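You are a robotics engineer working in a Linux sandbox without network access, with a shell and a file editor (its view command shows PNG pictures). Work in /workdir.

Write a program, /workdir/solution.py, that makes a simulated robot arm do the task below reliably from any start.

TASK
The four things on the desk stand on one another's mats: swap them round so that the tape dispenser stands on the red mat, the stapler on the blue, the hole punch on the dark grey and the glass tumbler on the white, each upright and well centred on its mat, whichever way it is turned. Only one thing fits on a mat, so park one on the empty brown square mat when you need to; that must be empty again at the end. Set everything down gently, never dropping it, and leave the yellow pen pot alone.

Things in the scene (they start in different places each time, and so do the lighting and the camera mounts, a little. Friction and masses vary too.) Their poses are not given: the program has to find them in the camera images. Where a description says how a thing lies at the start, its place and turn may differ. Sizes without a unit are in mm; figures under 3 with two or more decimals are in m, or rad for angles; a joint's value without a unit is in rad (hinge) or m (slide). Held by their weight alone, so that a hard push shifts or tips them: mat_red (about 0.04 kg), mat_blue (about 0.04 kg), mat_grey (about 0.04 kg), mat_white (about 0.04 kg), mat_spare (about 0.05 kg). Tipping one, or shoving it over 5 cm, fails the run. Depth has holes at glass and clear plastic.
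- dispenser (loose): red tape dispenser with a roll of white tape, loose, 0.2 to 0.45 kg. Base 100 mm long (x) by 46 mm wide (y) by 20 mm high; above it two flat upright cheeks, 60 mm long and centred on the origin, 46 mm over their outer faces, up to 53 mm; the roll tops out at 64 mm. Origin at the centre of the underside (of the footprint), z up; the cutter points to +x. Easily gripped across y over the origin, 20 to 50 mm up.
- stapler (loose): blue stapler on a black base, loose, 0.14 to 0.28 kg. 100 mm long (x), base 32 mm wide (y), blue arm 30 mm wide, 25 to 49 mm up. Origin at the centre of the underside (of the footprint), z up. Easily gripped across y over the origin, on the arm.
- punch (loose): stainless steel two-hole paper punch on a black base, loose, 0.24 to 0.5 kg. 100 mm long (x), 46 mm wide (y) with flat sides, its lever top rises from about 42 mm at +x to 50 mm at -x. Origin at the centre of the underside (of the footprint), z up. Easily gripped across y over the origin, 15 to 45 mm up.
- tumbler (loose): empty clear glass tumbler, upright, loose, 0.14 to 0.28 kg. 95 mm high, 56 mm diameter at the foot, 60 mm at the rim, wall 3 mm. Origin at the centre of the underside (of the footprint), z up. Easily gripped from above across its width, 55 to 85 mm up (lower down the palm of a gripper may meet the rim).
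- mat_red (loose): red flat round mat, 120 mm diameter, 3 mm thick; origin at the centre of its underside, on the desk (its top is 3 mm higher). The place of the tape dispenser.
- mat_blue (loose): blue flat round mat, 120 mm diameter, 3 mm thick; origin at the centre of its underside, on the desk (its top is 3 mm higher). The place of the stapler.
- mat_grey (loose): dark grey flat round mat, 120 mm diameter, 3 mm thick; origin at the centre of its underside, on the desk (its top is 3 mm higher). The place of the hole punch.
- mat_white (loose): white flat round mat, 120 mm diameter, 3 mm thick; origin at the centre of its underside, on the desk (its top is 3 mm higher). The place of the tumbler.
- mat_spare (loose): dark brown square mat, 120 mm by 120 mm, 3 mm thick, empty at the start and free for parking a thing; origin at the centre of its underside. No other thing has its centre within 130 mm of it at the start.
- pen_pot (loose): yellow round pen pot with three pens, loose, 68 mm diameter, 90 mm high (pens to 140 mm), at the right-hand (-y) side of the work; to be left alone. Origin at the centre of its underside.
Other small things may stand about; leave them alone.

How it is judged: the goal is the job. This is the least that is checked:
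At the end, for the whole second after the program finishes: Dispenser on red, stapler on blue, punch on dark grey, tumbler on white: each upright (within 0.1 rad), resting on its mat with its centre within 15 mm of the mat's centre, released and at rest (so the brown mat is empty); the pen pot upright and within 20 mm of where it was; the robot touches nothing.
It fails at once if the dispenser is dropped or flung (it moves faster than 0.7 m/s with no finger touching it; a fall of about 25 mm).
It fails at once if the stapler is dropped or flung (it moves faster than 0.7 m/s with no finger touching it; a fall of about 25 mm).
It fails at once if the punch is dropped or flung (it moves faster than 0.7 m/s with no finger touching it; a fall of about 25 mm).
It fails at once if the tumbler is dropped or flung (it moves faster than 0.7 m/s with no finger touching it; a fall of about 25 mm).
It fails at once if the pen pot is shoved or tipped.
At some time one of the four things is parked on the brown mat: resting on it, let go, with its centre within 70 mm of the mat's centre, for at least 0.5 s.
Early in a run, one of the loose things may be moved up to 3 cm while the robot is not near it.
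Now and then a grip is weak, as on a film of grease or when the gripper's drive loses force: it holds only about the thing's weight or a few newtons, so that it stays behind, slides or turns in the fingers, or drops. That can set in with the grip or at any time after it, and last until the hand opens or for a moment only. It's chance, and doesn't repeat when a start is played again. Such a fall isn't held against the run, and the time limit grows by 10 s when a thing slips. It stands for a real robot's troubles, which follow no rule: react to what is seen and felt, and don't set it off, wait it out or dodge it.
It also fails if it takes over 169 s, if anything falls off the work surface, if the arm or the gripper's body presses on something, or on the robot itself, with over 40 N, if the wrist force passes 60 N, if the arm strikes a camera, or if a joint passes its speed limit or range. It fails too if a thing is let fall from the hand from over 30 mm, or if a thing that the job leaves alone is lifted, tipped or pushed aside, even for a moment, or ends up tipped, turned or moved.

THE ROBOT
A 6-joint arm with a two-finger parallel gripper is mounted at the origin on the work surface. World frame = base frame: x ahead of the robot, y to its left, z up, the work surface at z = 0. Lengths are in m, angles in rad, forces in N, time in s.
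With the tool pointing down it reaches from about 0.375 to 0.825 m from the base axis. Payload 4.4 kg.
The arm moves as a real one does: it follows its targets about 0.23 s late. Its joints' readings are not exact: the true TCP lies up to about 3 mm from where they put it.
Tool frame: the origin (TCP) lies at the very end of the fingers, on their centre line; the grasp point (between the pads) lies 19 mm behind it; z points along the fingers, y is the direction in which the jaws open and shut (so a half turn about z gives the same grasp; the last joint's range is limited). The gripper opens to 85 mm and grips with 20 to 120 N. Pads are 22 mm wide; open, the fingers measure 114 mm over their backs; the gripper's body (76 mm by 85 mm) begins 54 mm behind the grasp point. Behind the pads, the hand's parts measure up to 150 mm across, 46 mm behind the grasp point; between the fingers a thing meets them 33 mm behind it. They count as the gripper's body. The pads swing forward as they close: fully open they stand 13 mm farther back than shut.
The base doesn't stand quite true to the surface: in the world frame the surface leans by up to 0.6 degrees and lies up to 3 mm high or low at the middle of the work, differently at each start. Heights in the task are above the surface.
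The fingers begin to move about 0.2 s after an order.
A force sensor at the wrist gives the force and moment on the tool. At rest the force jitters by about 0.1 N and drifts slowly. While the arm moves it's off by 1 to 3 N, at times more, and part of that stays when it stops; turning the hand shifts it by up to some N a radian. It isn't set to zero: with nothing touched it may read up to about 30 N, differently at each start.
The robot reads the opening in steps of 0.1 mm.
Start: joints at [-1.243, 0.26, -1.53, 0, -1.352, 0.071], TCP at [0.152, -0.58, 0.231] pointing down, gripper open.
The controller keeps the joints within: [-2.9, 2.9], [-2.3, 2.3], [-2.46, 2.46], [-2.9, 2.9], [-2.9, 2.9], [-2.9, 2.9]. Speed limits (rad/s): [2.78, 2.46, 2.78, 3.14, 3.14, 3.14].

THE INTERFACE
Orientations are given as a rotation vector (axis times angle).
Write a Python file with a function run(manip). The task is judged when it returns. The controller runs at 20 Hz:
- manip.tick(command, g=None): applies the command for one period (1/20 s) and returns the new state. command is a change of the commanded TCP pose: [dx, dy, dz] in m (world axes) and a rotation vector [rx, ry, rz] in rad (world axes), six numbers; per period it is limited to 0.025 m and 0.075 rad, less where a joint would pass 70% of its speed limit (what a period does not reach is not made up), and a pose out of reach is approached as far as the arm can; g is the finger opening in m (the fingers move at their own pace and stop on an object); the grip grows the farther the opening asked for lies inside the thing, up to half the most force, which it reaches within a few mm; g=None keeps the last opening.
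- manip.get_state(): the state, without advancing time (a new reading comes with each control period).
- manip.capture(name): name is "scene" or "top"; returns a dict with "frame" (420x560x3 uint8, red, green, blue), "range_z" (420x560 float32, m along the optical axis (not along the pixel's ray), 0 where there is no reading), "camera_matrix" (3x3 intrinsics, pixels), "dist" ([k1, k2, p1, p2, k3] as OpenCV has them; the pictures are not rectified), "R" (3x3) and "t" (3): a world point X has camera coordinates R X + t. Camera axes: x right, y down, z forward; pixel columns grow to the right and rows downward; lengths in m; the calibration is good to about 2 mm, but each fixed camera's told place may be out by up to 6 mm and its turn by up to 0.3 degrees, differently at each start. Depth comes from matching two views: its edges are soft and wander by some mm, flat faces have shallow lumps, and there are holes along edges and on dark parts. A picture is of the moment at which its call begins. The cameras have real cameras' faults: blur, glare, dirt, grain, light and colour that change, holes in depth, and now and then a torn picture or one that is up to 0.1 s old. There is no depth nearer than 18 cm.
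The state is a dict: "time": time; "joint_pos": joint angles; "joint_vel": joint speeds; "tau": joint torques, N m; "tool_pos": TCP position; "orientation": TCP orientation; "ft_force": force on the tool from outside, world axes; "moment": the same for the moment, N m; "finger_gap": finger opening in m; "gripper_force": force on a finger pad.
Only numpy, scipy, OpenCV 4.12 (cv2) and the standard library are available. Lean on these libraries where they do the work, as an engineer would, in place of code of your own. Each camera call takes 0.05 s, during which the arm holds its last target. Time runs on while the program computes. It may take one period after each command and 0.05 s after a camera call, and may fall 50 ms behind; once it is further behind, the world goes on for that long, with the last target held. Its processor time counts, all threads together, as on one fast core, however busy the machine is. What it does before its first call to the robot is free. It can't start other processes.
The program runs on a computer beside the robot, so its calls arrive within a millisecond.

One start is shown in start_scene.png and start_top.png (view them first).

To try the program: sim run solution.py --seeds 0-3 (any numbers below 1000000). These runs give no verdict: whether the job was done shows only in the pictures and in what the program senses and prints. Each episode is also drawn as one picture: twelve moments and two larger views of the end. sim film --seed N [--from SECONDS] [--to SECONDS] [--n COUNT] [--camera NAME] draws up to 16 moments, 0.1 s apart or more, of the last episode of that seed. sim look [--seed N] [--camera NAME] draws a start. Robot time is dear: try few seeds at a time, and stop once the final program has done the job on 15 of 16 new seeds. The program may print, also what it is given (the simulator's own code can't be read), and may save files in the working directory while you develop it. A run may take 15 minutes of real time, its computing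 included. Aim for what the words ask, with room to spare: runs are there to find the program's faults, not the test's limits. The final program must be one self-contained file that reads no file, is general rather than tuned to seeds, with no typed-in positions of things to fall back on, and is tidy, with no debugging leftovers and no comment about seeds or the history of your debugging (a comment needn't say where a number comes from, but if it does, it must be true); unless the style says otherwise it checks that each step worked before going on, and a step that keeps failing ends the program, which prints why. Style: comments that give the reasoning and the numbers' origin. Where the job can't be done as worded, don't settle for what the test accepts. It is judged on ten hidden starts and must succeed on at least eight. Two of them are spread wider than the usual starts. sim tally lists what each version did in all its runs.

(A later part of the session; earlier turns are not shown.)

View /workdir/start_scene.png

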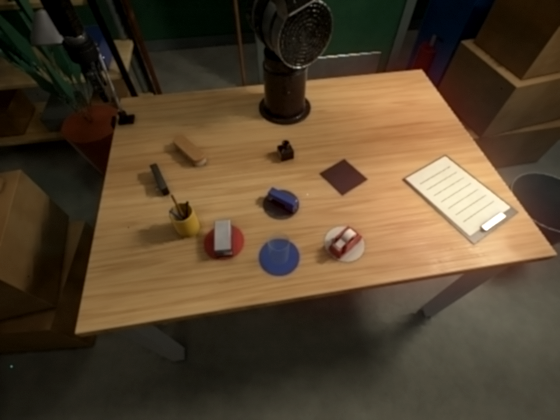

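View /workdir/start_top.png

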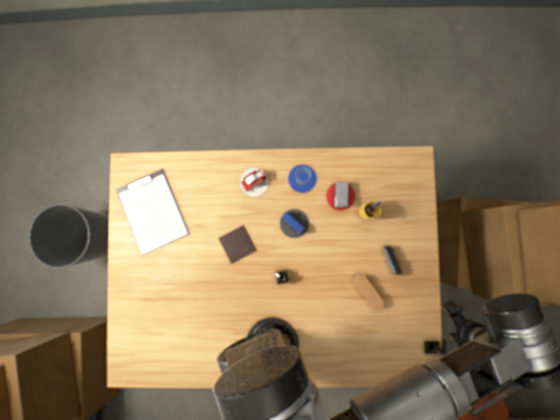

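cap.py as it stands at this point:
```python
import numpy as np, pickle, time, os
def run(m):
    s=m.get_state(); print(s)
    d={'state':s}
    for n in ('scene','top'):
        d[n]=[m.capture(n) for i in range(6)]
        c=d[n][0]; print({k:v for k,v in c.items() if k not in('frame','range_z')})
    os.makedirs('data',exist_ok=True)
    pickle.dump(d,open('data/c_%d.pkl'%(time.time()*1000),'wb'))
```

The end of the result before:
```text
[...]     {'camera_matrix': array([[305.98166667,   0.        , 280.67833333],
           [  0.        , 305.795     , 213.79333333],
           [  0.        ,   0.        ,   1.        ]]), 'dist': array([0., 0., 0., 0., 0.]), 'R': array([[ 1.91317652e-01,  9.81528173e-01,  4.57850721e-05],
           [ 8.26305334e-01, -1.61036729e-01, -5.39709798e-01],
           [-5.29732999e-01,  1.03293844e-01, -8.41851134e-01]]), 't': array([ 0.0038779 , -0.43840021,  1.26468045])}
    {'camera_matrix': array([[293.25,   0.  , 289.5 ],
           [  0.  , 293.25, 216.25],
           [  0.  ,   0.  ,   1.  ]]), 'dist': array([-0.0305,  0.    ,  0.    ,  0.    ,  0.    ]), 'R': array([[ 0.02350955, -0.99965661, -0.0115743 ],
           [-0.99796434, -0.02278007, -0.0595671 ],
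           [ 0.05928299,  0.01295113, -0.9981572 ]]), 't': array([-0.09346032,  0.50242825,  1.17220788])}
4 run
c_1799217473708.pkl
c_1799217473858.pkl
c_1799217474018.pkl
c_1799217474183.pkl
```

```bash
cd /workdir; sim run cap.py --seeds 4-15 | grep seed; ls data pics
cat > v.py <<'E'
import pickle,glob,cv2,numpy as np,sys
fs=sorted(glob.glob('data/c_*.pkl'))
def ortho(c,img,z=0.003,res=0.001,x=(0.28,0.85),y=(-0.42,0.42)):
    X,Y=np.meshgrid(np.arange(x[1],x[0],-res),np.arange(y[1],y[0],-res),indexing='ij')
    P=np.stack([X,Y,np.full_like(X,z)],-1).reshape(-1,3)
    uv=cv2.projectPoints(P,cv2.Rodrigues(c['R'])[0],c['t'],c['camera_matrix'],c['dist'])[0].reshape(*X.shape,2).astype(np.float32)
    return cv2.remap(img,uv[...,0],uv[...,1],cv2.INTER_CUBIC)
def pts(c):
    v,u=np.mgrid[:420,:560]
    n=cv2.undistortPoints(np.stack([u,v],-1).reshape(-1,1,2).astype(float),c['camera_matrix'],c['dist']).reshape(420,560,2)
    z=c['range_z'][...,None]
    return (np.concatenate([n,np.ones((420,560,1))],-1)*z-c['t'])@c['R']
if __name__=='__main__':
  for i,f in enumerate(fs):
    d=pickle.load(open(f,'rb'));rows=[]
    for n in('top','scene'):
        c=d[n][0]
        h=pts(c)[...,2]; hv=cv2.applyColorMap(np.clip((h+.02)/.12*255,0,255).astype(np.uint8),cv2.COLORMAP_TURBO); hv[c['range_z']==0]=0
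        rows.append(np.hstack([ortho(c,c['frame'][...,::-1].copy()),ortho(c,hv)]))
    cv2.imwrite(f'pics/o{i}.png',np.vstack(rows))
E
python3 v.py
```

View /workdir/pics/o0.png

View /workdir/pics/o1.png

```text
seed 4: ran (1.9 s)
seed 5: ran (1.9 s)
seed 6: ran (1.9 s)
seed 7: ran (1.9 s)
seed 8: ran (1.9 s)
seed 9: ran (1.9 s)
seed 10: ran (1.9 s)
seed 11: ran (1.9 s)
seed 12: ran (1.9 s)
seed 13: ran (1.9 s)
seed 14: ran (1.9 s)
seed 15: ran (1.9 s)
data:
c_1799217473708.pkl
c_1799217473858.pkl
c_1799217474018.pkl
c_1799217474183.pkl
c_1799217497816.pkl
c_1799217497851.pkl
c_1799217497931.pkl
c_1799217497986.pkl
c_1799217507775.pkl
c_1799217507925.pkl
c_1799217507946.pkl
c_1799217508032.pkl
c_1799217517544.pkl
c_1799217518161.pkl
c_1799217518186.pkl
c_1799217518212.pkl

pics:
```

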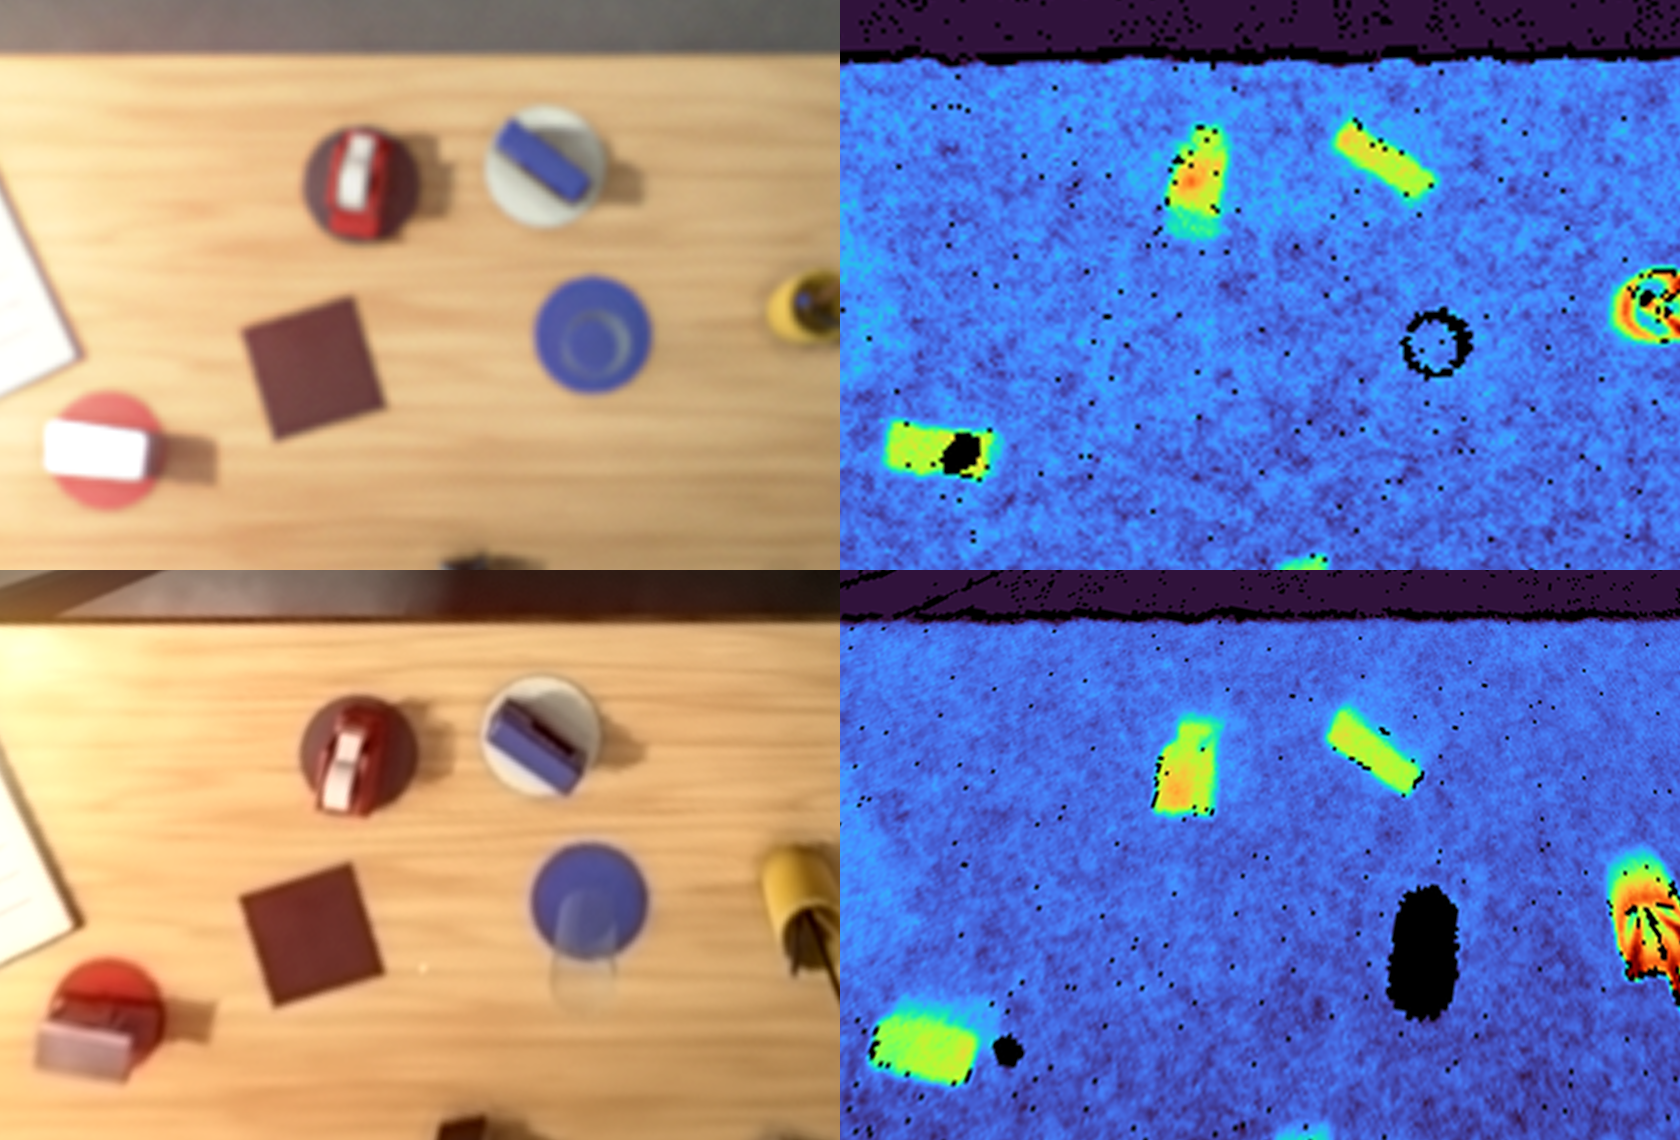

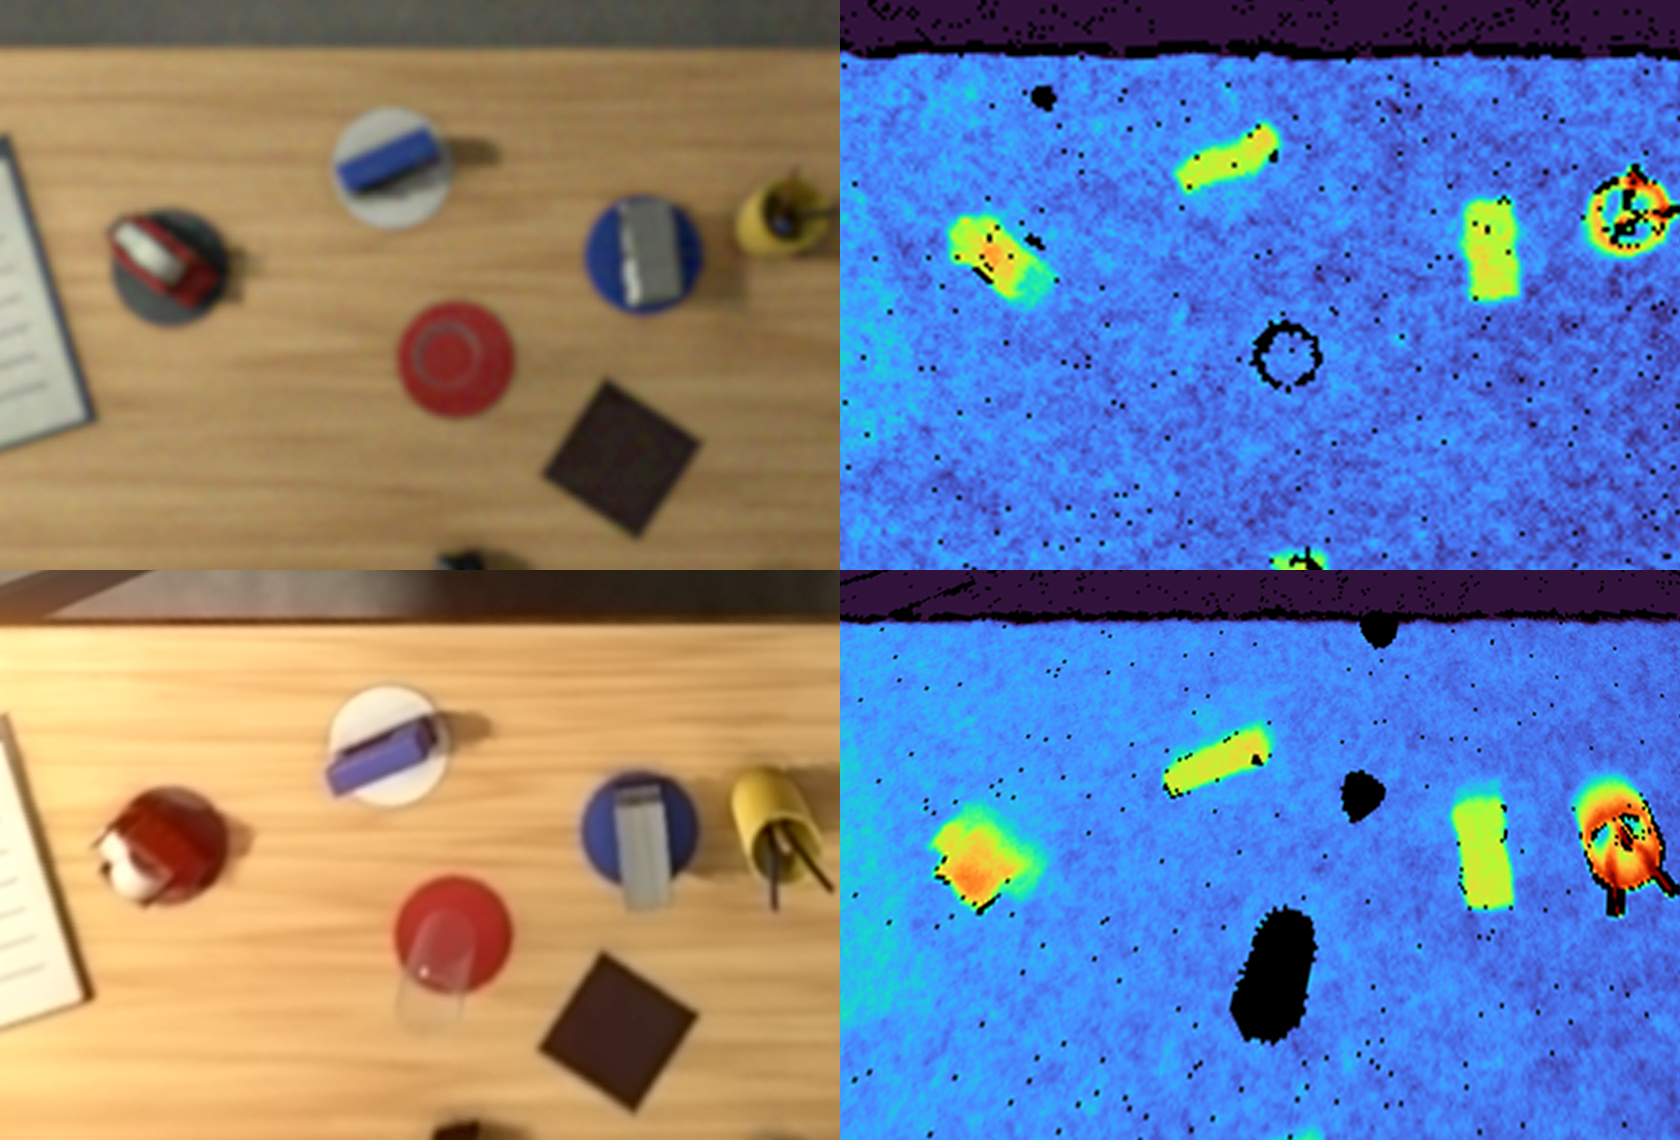

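```bash
cd /workdir; cat > v2.py <<'E'
from v import *
for n in('top','scene'):
  ims=[];hs=[]
  for i,f in enumerate(fs):
    d=pickle.load(open(f,'rb'))
    fr=np.median([c['frame'] for c in d[n]],0).astype(np.uint8)
    c=d[n][0]
    kw=dict(res=.0022,x=(.2,.88),y=(-.52,.52))
    ims.append(ortho(c,fr[...,::-1].copy(),**kw))
    h=pts(c)[...,2]; hv=cv2.applyColorMap(np.clip((h+.02)/.12*255,0,255).astype(np.uint8),cv2.COLORMAP_TURBO); hv[c['range_z']==0]=0
    hs.append(ortho(c,hv,**kw))
  cv2.imwrite(f'pics/m_{n}.png',np.vstack([np.hstack(ims[i:i+4]) for i in range(0,16,4)]))
  cv2.imwrite(f'pics/h_{n}.png',np.vstack([np.hstack(hs[i:i+4]) for i in range(0,16,4)]))
E
python3 v2.py
```

View /workdir/pics/m_top.png

View /workdir/pics/m_scene.png

View /workdir/pics/h_top.png

View /workdir/pics/h_scene.png

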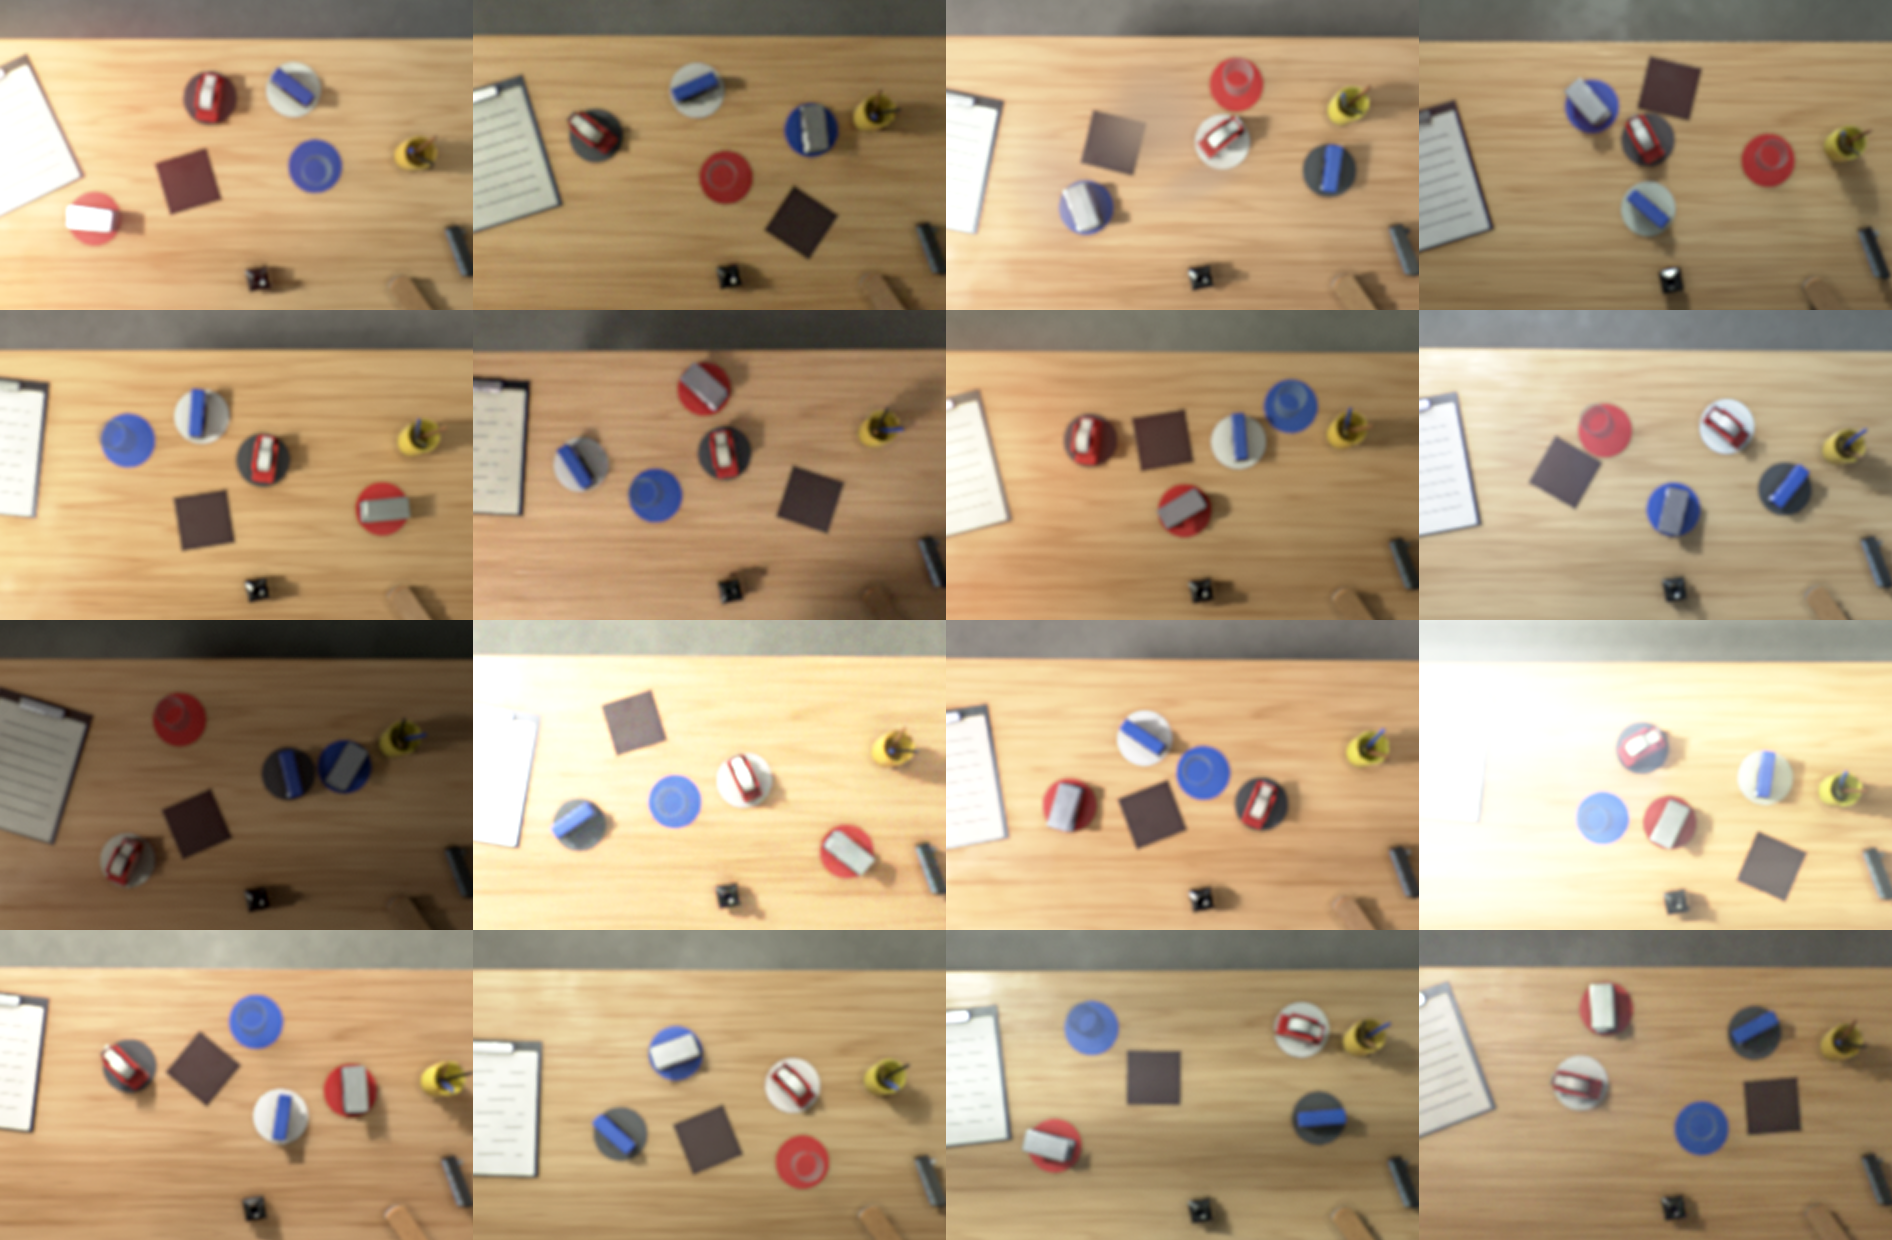

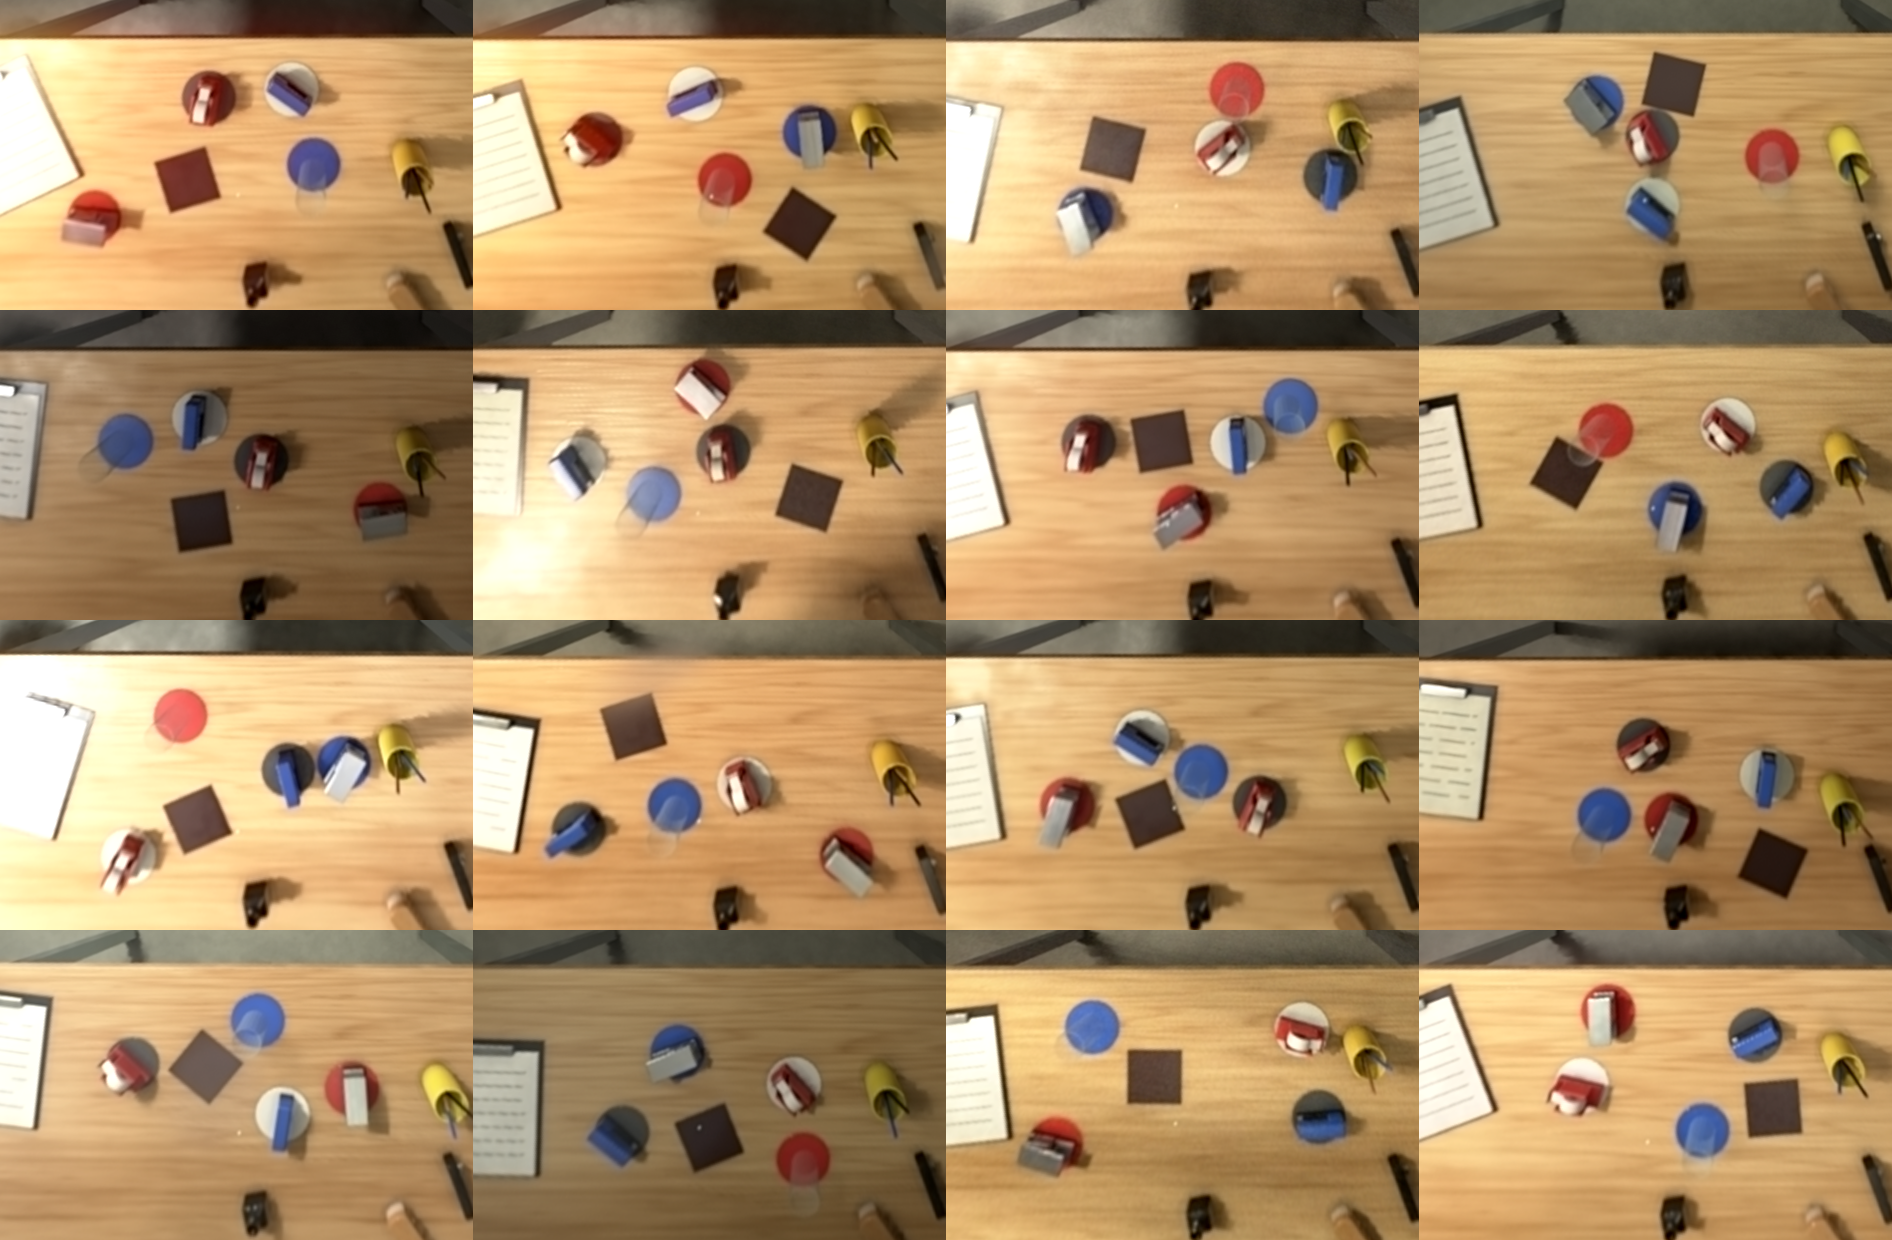

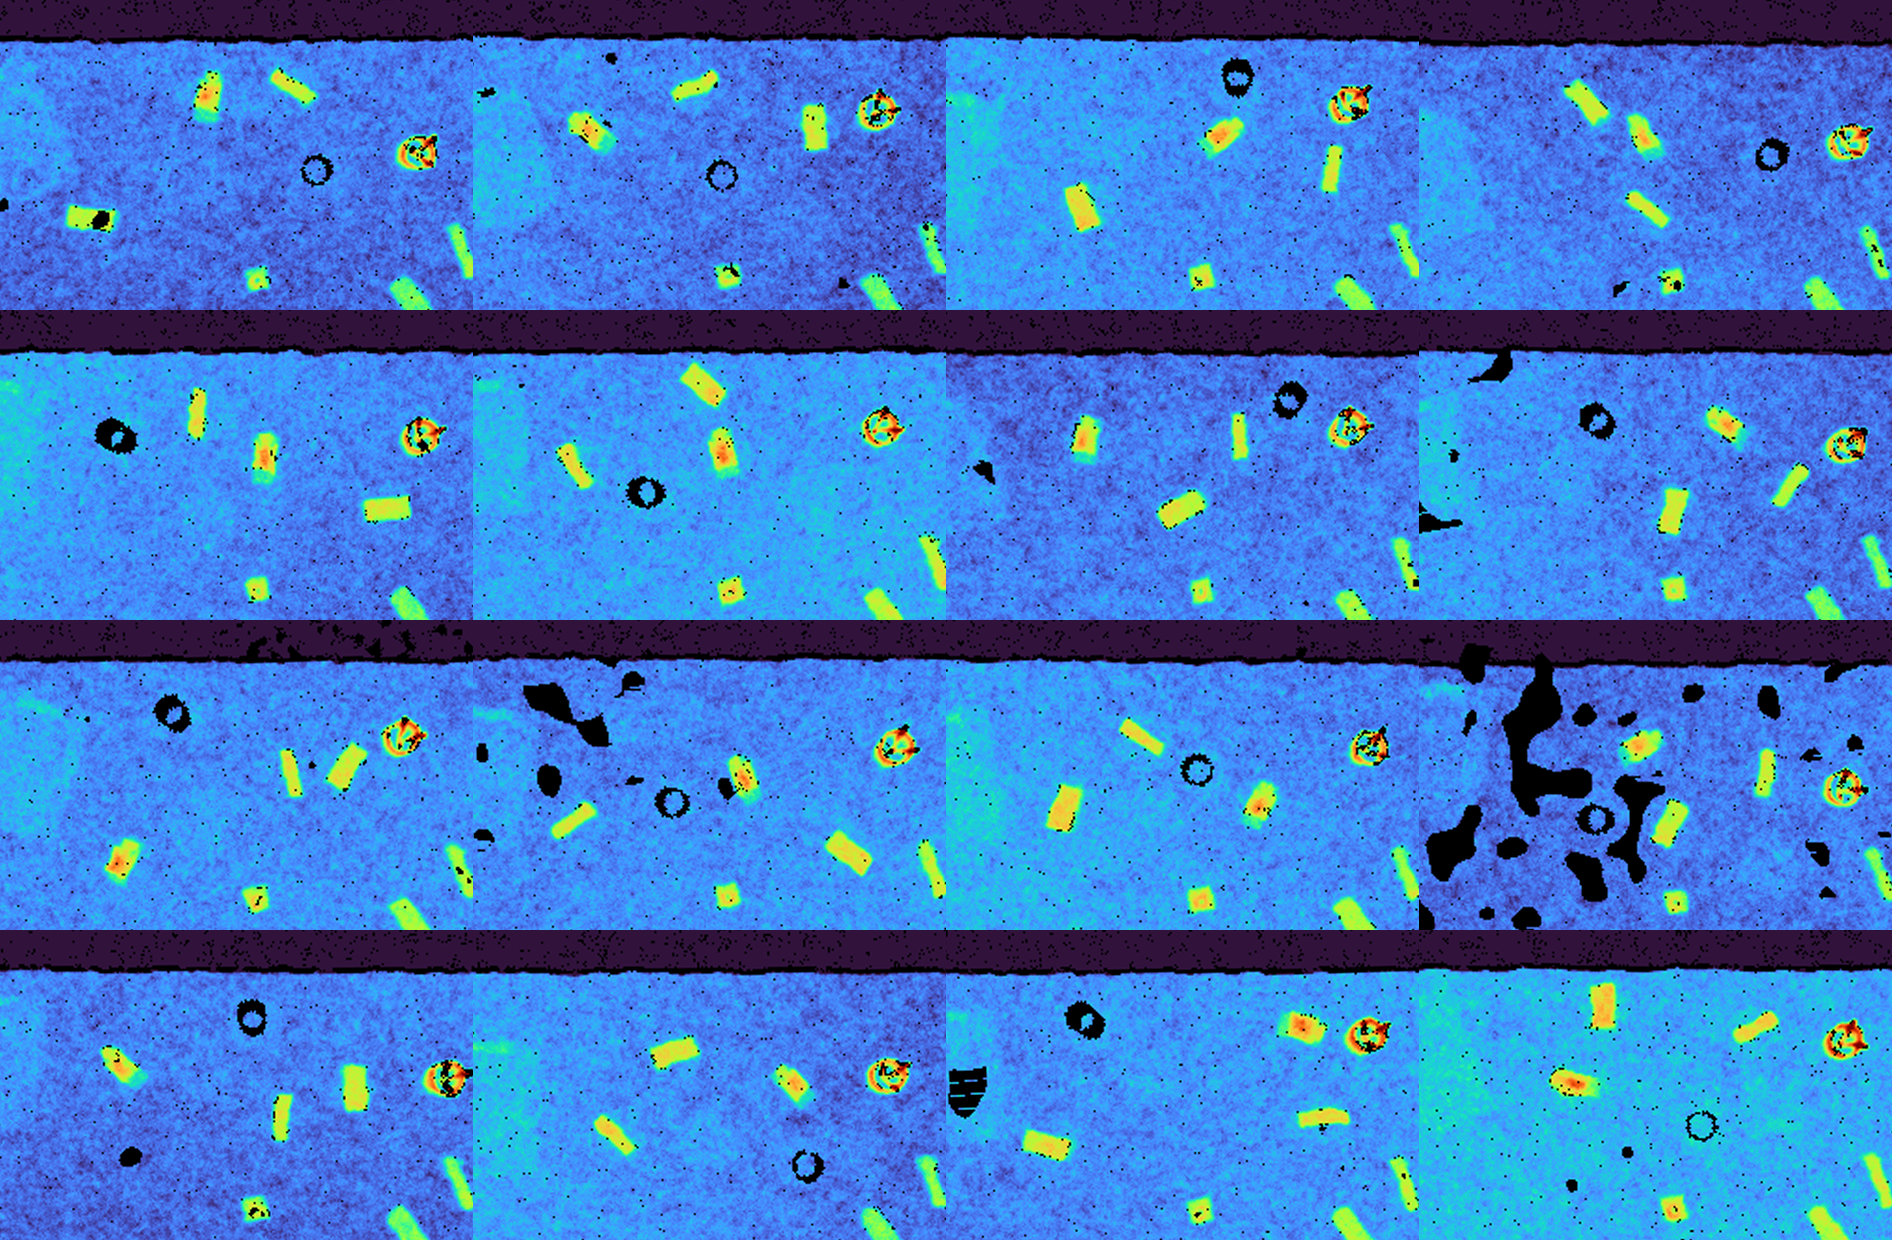

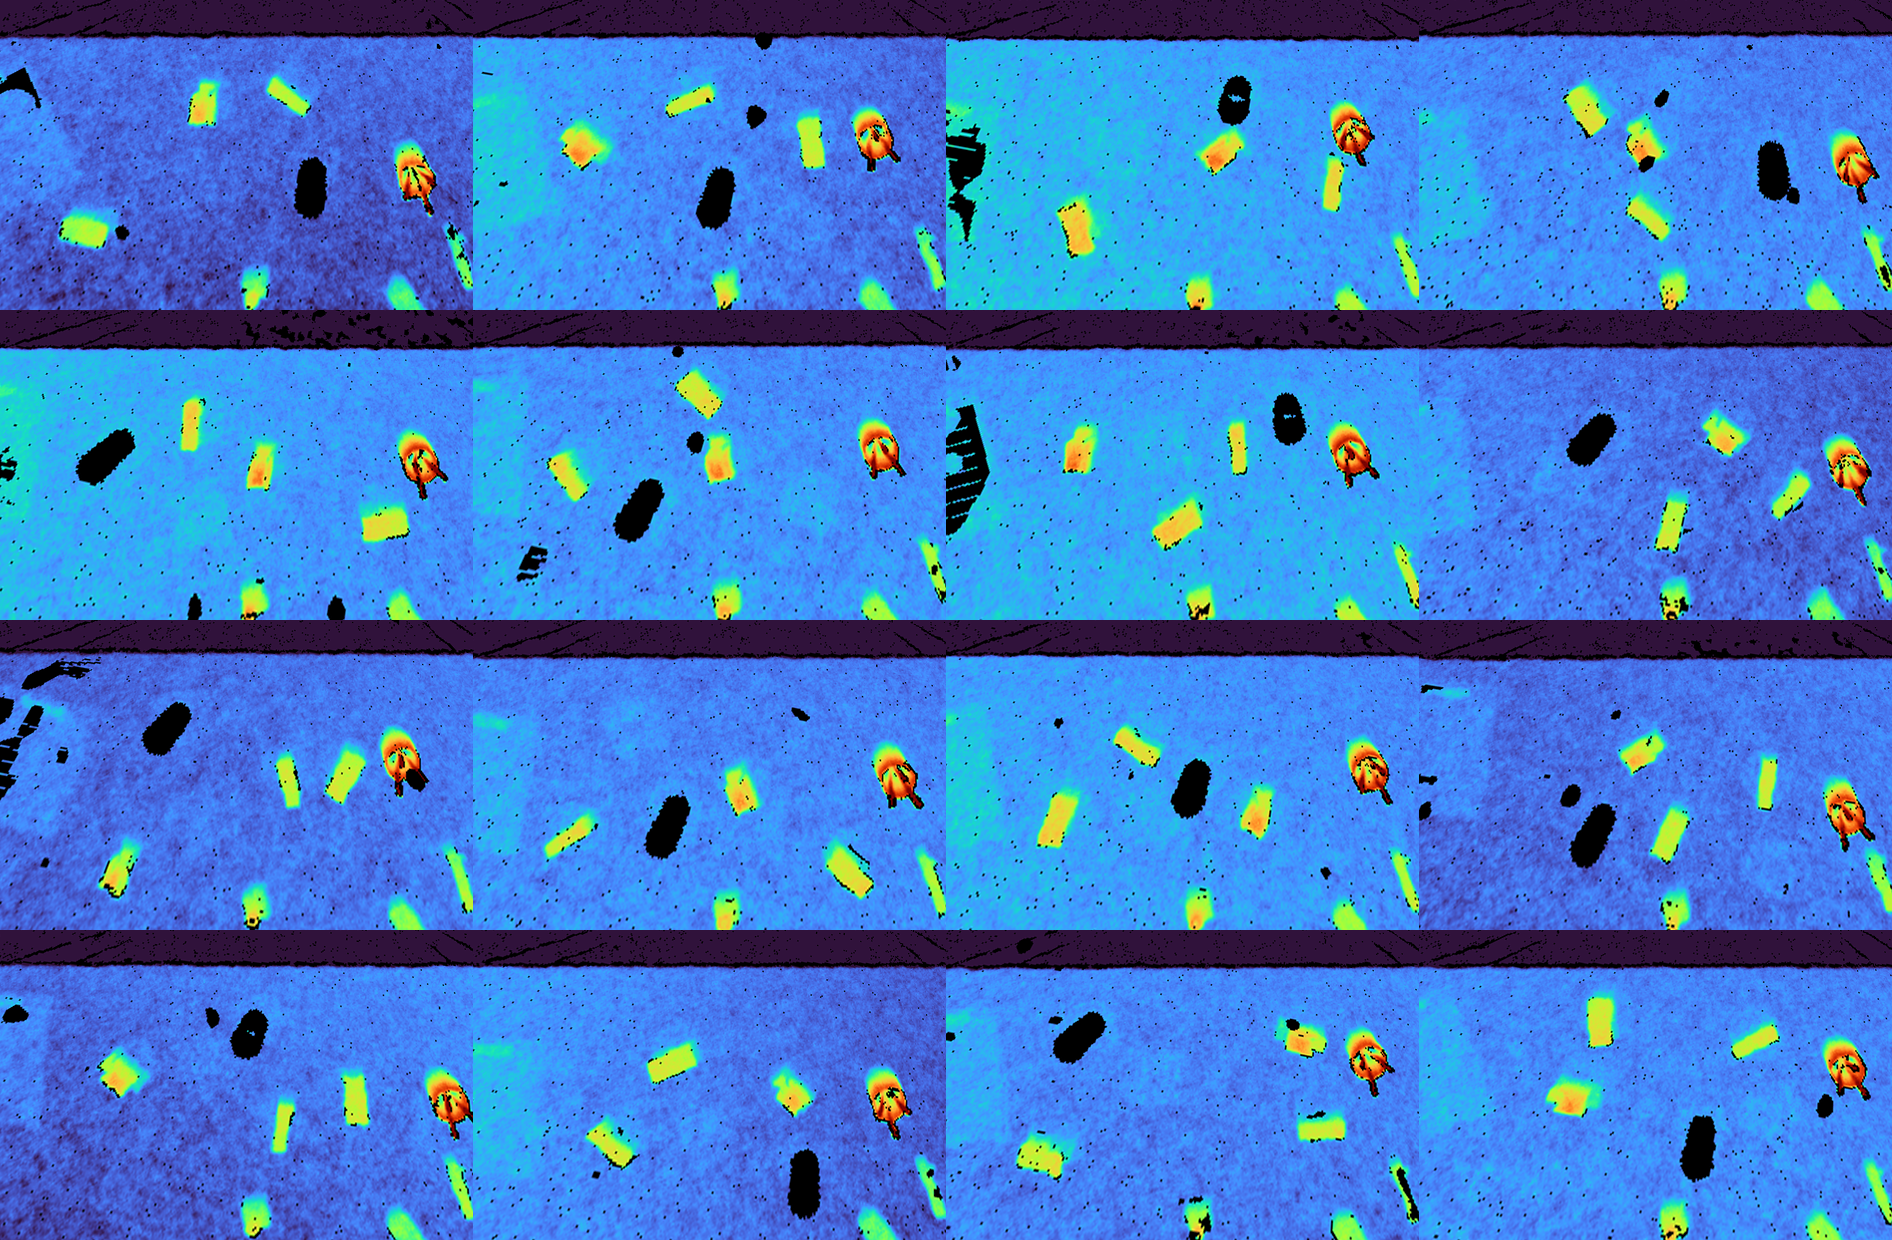

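```bash
cd /workdir; cat > v3.py <<'E'
from v import *
out=[]
for i in (0,8,11):
  d=pickle.load(open(fs[i],'rb'))
  for n in('top','scene'):
    Z=np.array([c['range_z'] for c in d[n]]); c=dict(d[n][0]); 
    Zn=np.where(Z>0,Z,np.nan)
    P=pts(c); roi=(P[...,0]>.3)&(P[...,0]<.75)&(abs(P[...,1])<.3)&(Z>0).all(0)
    print(i,n,'temporal',np.median(Z.std(0)[roi]), 'frame offs',np.round([np.median((z-Z.mean(0))[roi])*1e3 for z in Z],2),'bright',[round(x['frame'][roi].mean(),1) for x in d[n]],-c['R'].T@c['t'])
    c['range_z']=np.nan_to_num(np.nanmean(Zn,0)); P=pts(c); h=P[...,2]
    m=roi&(abs(h)<.015);A=np.c_[P[m][:,:2]-[.55,0],np.ones(m.sum())];k=np.linalg.lstsq(A,h[m],rcond=None)[0];print('  plane',k,(A@k-h[m]).std())
    hv=cv2.applyColorMap(np.clip((h+.02)/.12*255,0,255).astype(np.uint8),cv2.COLORMAP_TURBO); hv=(hv*(Z>0).mean(0)[...,None]).astype(np.uint8)
    out.append(ortho(c,hv,res=.0012))
cv2.imwrite('pics/a.png',np.vstack([np.hstack(out[i:i+2]) for i in(0,2,4)]))
E
python3 v3.py 2>/dev/null
cat > mv.py <<'E'
import numpy as np, pickle
from scipy.spatial.transform import Rotation as Ro
def run(m):
    s=m.get_state(); log=[]; p=s['tool_pos'].copy(); R=Ro.from_rotvec(s['orientation']); caps=[]
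    def go(q,yaw,T,g=None):
        nonlocal p,R
        R1=Ro.from_euler('z',yaw)*Ro.from_euler('x',np.pi); dr=(R1*R.inv()).as_rotvec(); dp=np.array(q)-p
        n=int(T*20); u=np.linspace(0,1,n+1); u=u**3*(10-15*u+6*u*u)
        for k in np.diff(u):
            s=m.tick(np.r_[dp*k,dr*k],g); p=p+dp*k; log.append(dict(s,cmd=p.copy()))
        R=R1
        for k in range(16):
            s=m.tick(np.zeros(6),g); log.append(dict(s,cmd=p.copy()))
        print(np.round(s['time'],2),np.round(s['tool_pos']-p,4),s['joint_pos'].round(2),s['ft_force'].round(2),(Ro.from_rotvec(s['orientation'])*R.inv()).as_rotvec().round(4))
        caps.append((s,m.capture('top'),m.capture('scene')))
    y0=R.as_euler('xyz')[2];print(y0)
    go([.4,-.4,.25],y0+.4,1.5)
    go([.55,0,.25],y0+1.3,2.5)
    go([.55,0,.17],y0+1.3,1.0)
    go([.55,0,.17],y0+1.3,.5,0.0)
    go([.55,0,.19],y0+1.3,1.0,0.085)
    go([.55,.2,.19],y0+1.3,2.)
    go([.7,.2,.19],y0+1.3,1.5)
    go([.7,.2,.19],y0+2.8,2.)
    go([.7,.2,.16],y0+2.8,3.)
    go([.4,.4,.25],y0+2.5,2.)
    go([.15,.55,.25],y0+2.5,1.5)
    pickle.dump((log,caps),open('data/mv.pkl','wb'))
E
sim run mv.py --seeds 1
```

View /workdir/pics/a.png

```text
0 top temporal 0.0030849583 frame offs [-0.29  0.08  0.04  0.11 -0.06  0.04] bright [np.float64(165.8), np.float64(165.7), np.float64(165.7), np.float64(165.7), np.float64(165.6), np.float64(165.7)] [ 0.4341107  -0.09716429  1.1988942 ]
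  plane [ 0.01097597  0.00050451 -0.00187913] 0.002372211606053786
0 scene temporal 0.0025213761 frame offs [ 0.02 -0.12  0.09 -0.13 -0.    0.07] bright [np.float64(148.7), np.float64(148.4), np.float64(151.4), np.float64(150.2), np.float64(148.5), np.float64(148.7)] [ 1.03145349 -0.20503851  0.82806361]
  plane [ 0.01263556  0.00283775 -0.00552544] 0.0023890803103098685
8 top temporal 0.003032336 frame offs [-0.06 -0.05 -0.01  0.08  0.09 -0.08] bright [np.float64(73.3), np.float64(73.2), np.float64(74.4), np.float64(73.0), np.float64(74.8), np.float64(73.9)] [ 0.45766574 -0.08441062  1.19161197]
  plane [-0.0047949   0.00055873  0.0015297 ] 0.002235951717879821
8 scene temporal 0.0024641543 frame offs [-0.01  0.09 -0.07 -0.01 -0.06  0.07] bright [np.float64(179.9), np.float64(175.0), np.float64(174.0), np.float64(169.4), np.float64(175.0), np.float64(175.0)] [ 1.05720397 -0.19349524  0.79711723]
  plane [-0.0022087  -0.00487443 -0.0031988 ] 0.0022970490513969364
11 top temporal 0.0031141068 frame offs [-0.06 -0.09  0.1   0.01 -0.05 -0.02] bright [np.float64(215.9), np.float64(214.1), np.float64(213.9), np.float64(215.8), np.float64(211.7), np.float64(215.0)] [ 0.42384702 -0.09805724  1.20331044]
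  plane [-0.00445179 -0.00661335 -0.00213196] 0.0027115796273203046
11 scene temporal 0.0023975438 frame offs [-0.07  0.12  0.04  0.02 -0.11  0.03] bright [np.float64(115.8), np.float64(113.0), np.float64(116.1), np.float64(113.7), np.float64(114.6), np.float64(116.6)] [ 1.01266256 -0.17425799  0.82306687]
  plane [-0.00068327 -0.0058098  -0.00293113] 0.002099298293889464
seed 1: ran (29.7 s)
  peaks (forces smoothed over 0.04 s; joint_speed as a share of its limit): {'wrist_N': 0.85, 'joint_speed': 0.43}
  printed:
    -1.314023429547956
    2.3 [ 0.0002 -0.0004  0.0003] [-0.71  0.16 -1.61  0.   -1.37  0.2 ] [ 2.09 -8.85 -4.55] [-0.0004 -0.0005 -0.0002]
    5.7 [ 0.0003 -0.0003  0.001 ] [ 0.08  0.12 -1.65  0.   -1.37  0.09] [ 2.15 -7.27 -4.26] [ 0.0002 -0.0024 -0.0001]
    7.6 [ 0.0002 -0.0002  0.0008] [ 0.08  0.18 -1.75  0.   -1.21  0.09] [ 2.16 -7.38 -4.2 ] [ 0.0002 -0.0015  0.    ]
    9.0 [ 0.0001 -0.0002  0.0008] [ 0.08  0.18 -1.75  0.   -1.21  0.09] [ 2.18 -7.48 -4.05] [ 0.0002 -0.0014  0.    ]
    10.9 [ 0.0003 -0.0006  0.0011] [ 0.08  0.16 -1.73 -0.   -1.25  0.09] [ 2.44 -7.33 -4.23] [-0.0009 -0.002   0.0004]
    13.8 [-0.     -0.0001  0.0005] [ 0.42  0.25 -1.63  0.   -1.27  0.44] [ 2.27 -7.29 -4.27] [ 0.0006 -0.0007 -0.0002]
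    16.2 [-0.     -0.0001  0.0008] [ 0.34  0.63 -1.13  0.   -1.39  0.35] [ 1.7  -7.39 -4.45] [ 0.0007 -0.0012 -0.0001]
    19.1 [ 0.0004 -0.0005  0.0015] [ 0.34  0.63 -1.12  0.   -1.39 -1.15] [-0.07 -6.23 -4.47] [ 0.0006 -0.0012  0.0002]
    23.0 [ 0.     -0.0001  0.0006] [ 0.34  0.65 -1.16  0.   -1.34 -1.15] [-0.14 -6.3  -4.21] [ 0.0016  0.0001 -0.0002]
    25.9 [ 0.0001 -0.0005  0.0007] [ 0.86  0.16 -1.61  0.   -1.37 -0.33] [ 0.64 -6.06 -4.24] [ 0.001  -0.0007 -0.    ]
    28.3 [ 0.0002 -0.0005  0.0006] [ 1.38  0.17 -1.6  -0.   -1.37  0.19] [ 0.8  -6.23 -4.42] [ 0.0008 -0.0005 -0.0001]
seed 1 drawn, picture: /workdir/pics/film_17_1.png
1 run
```

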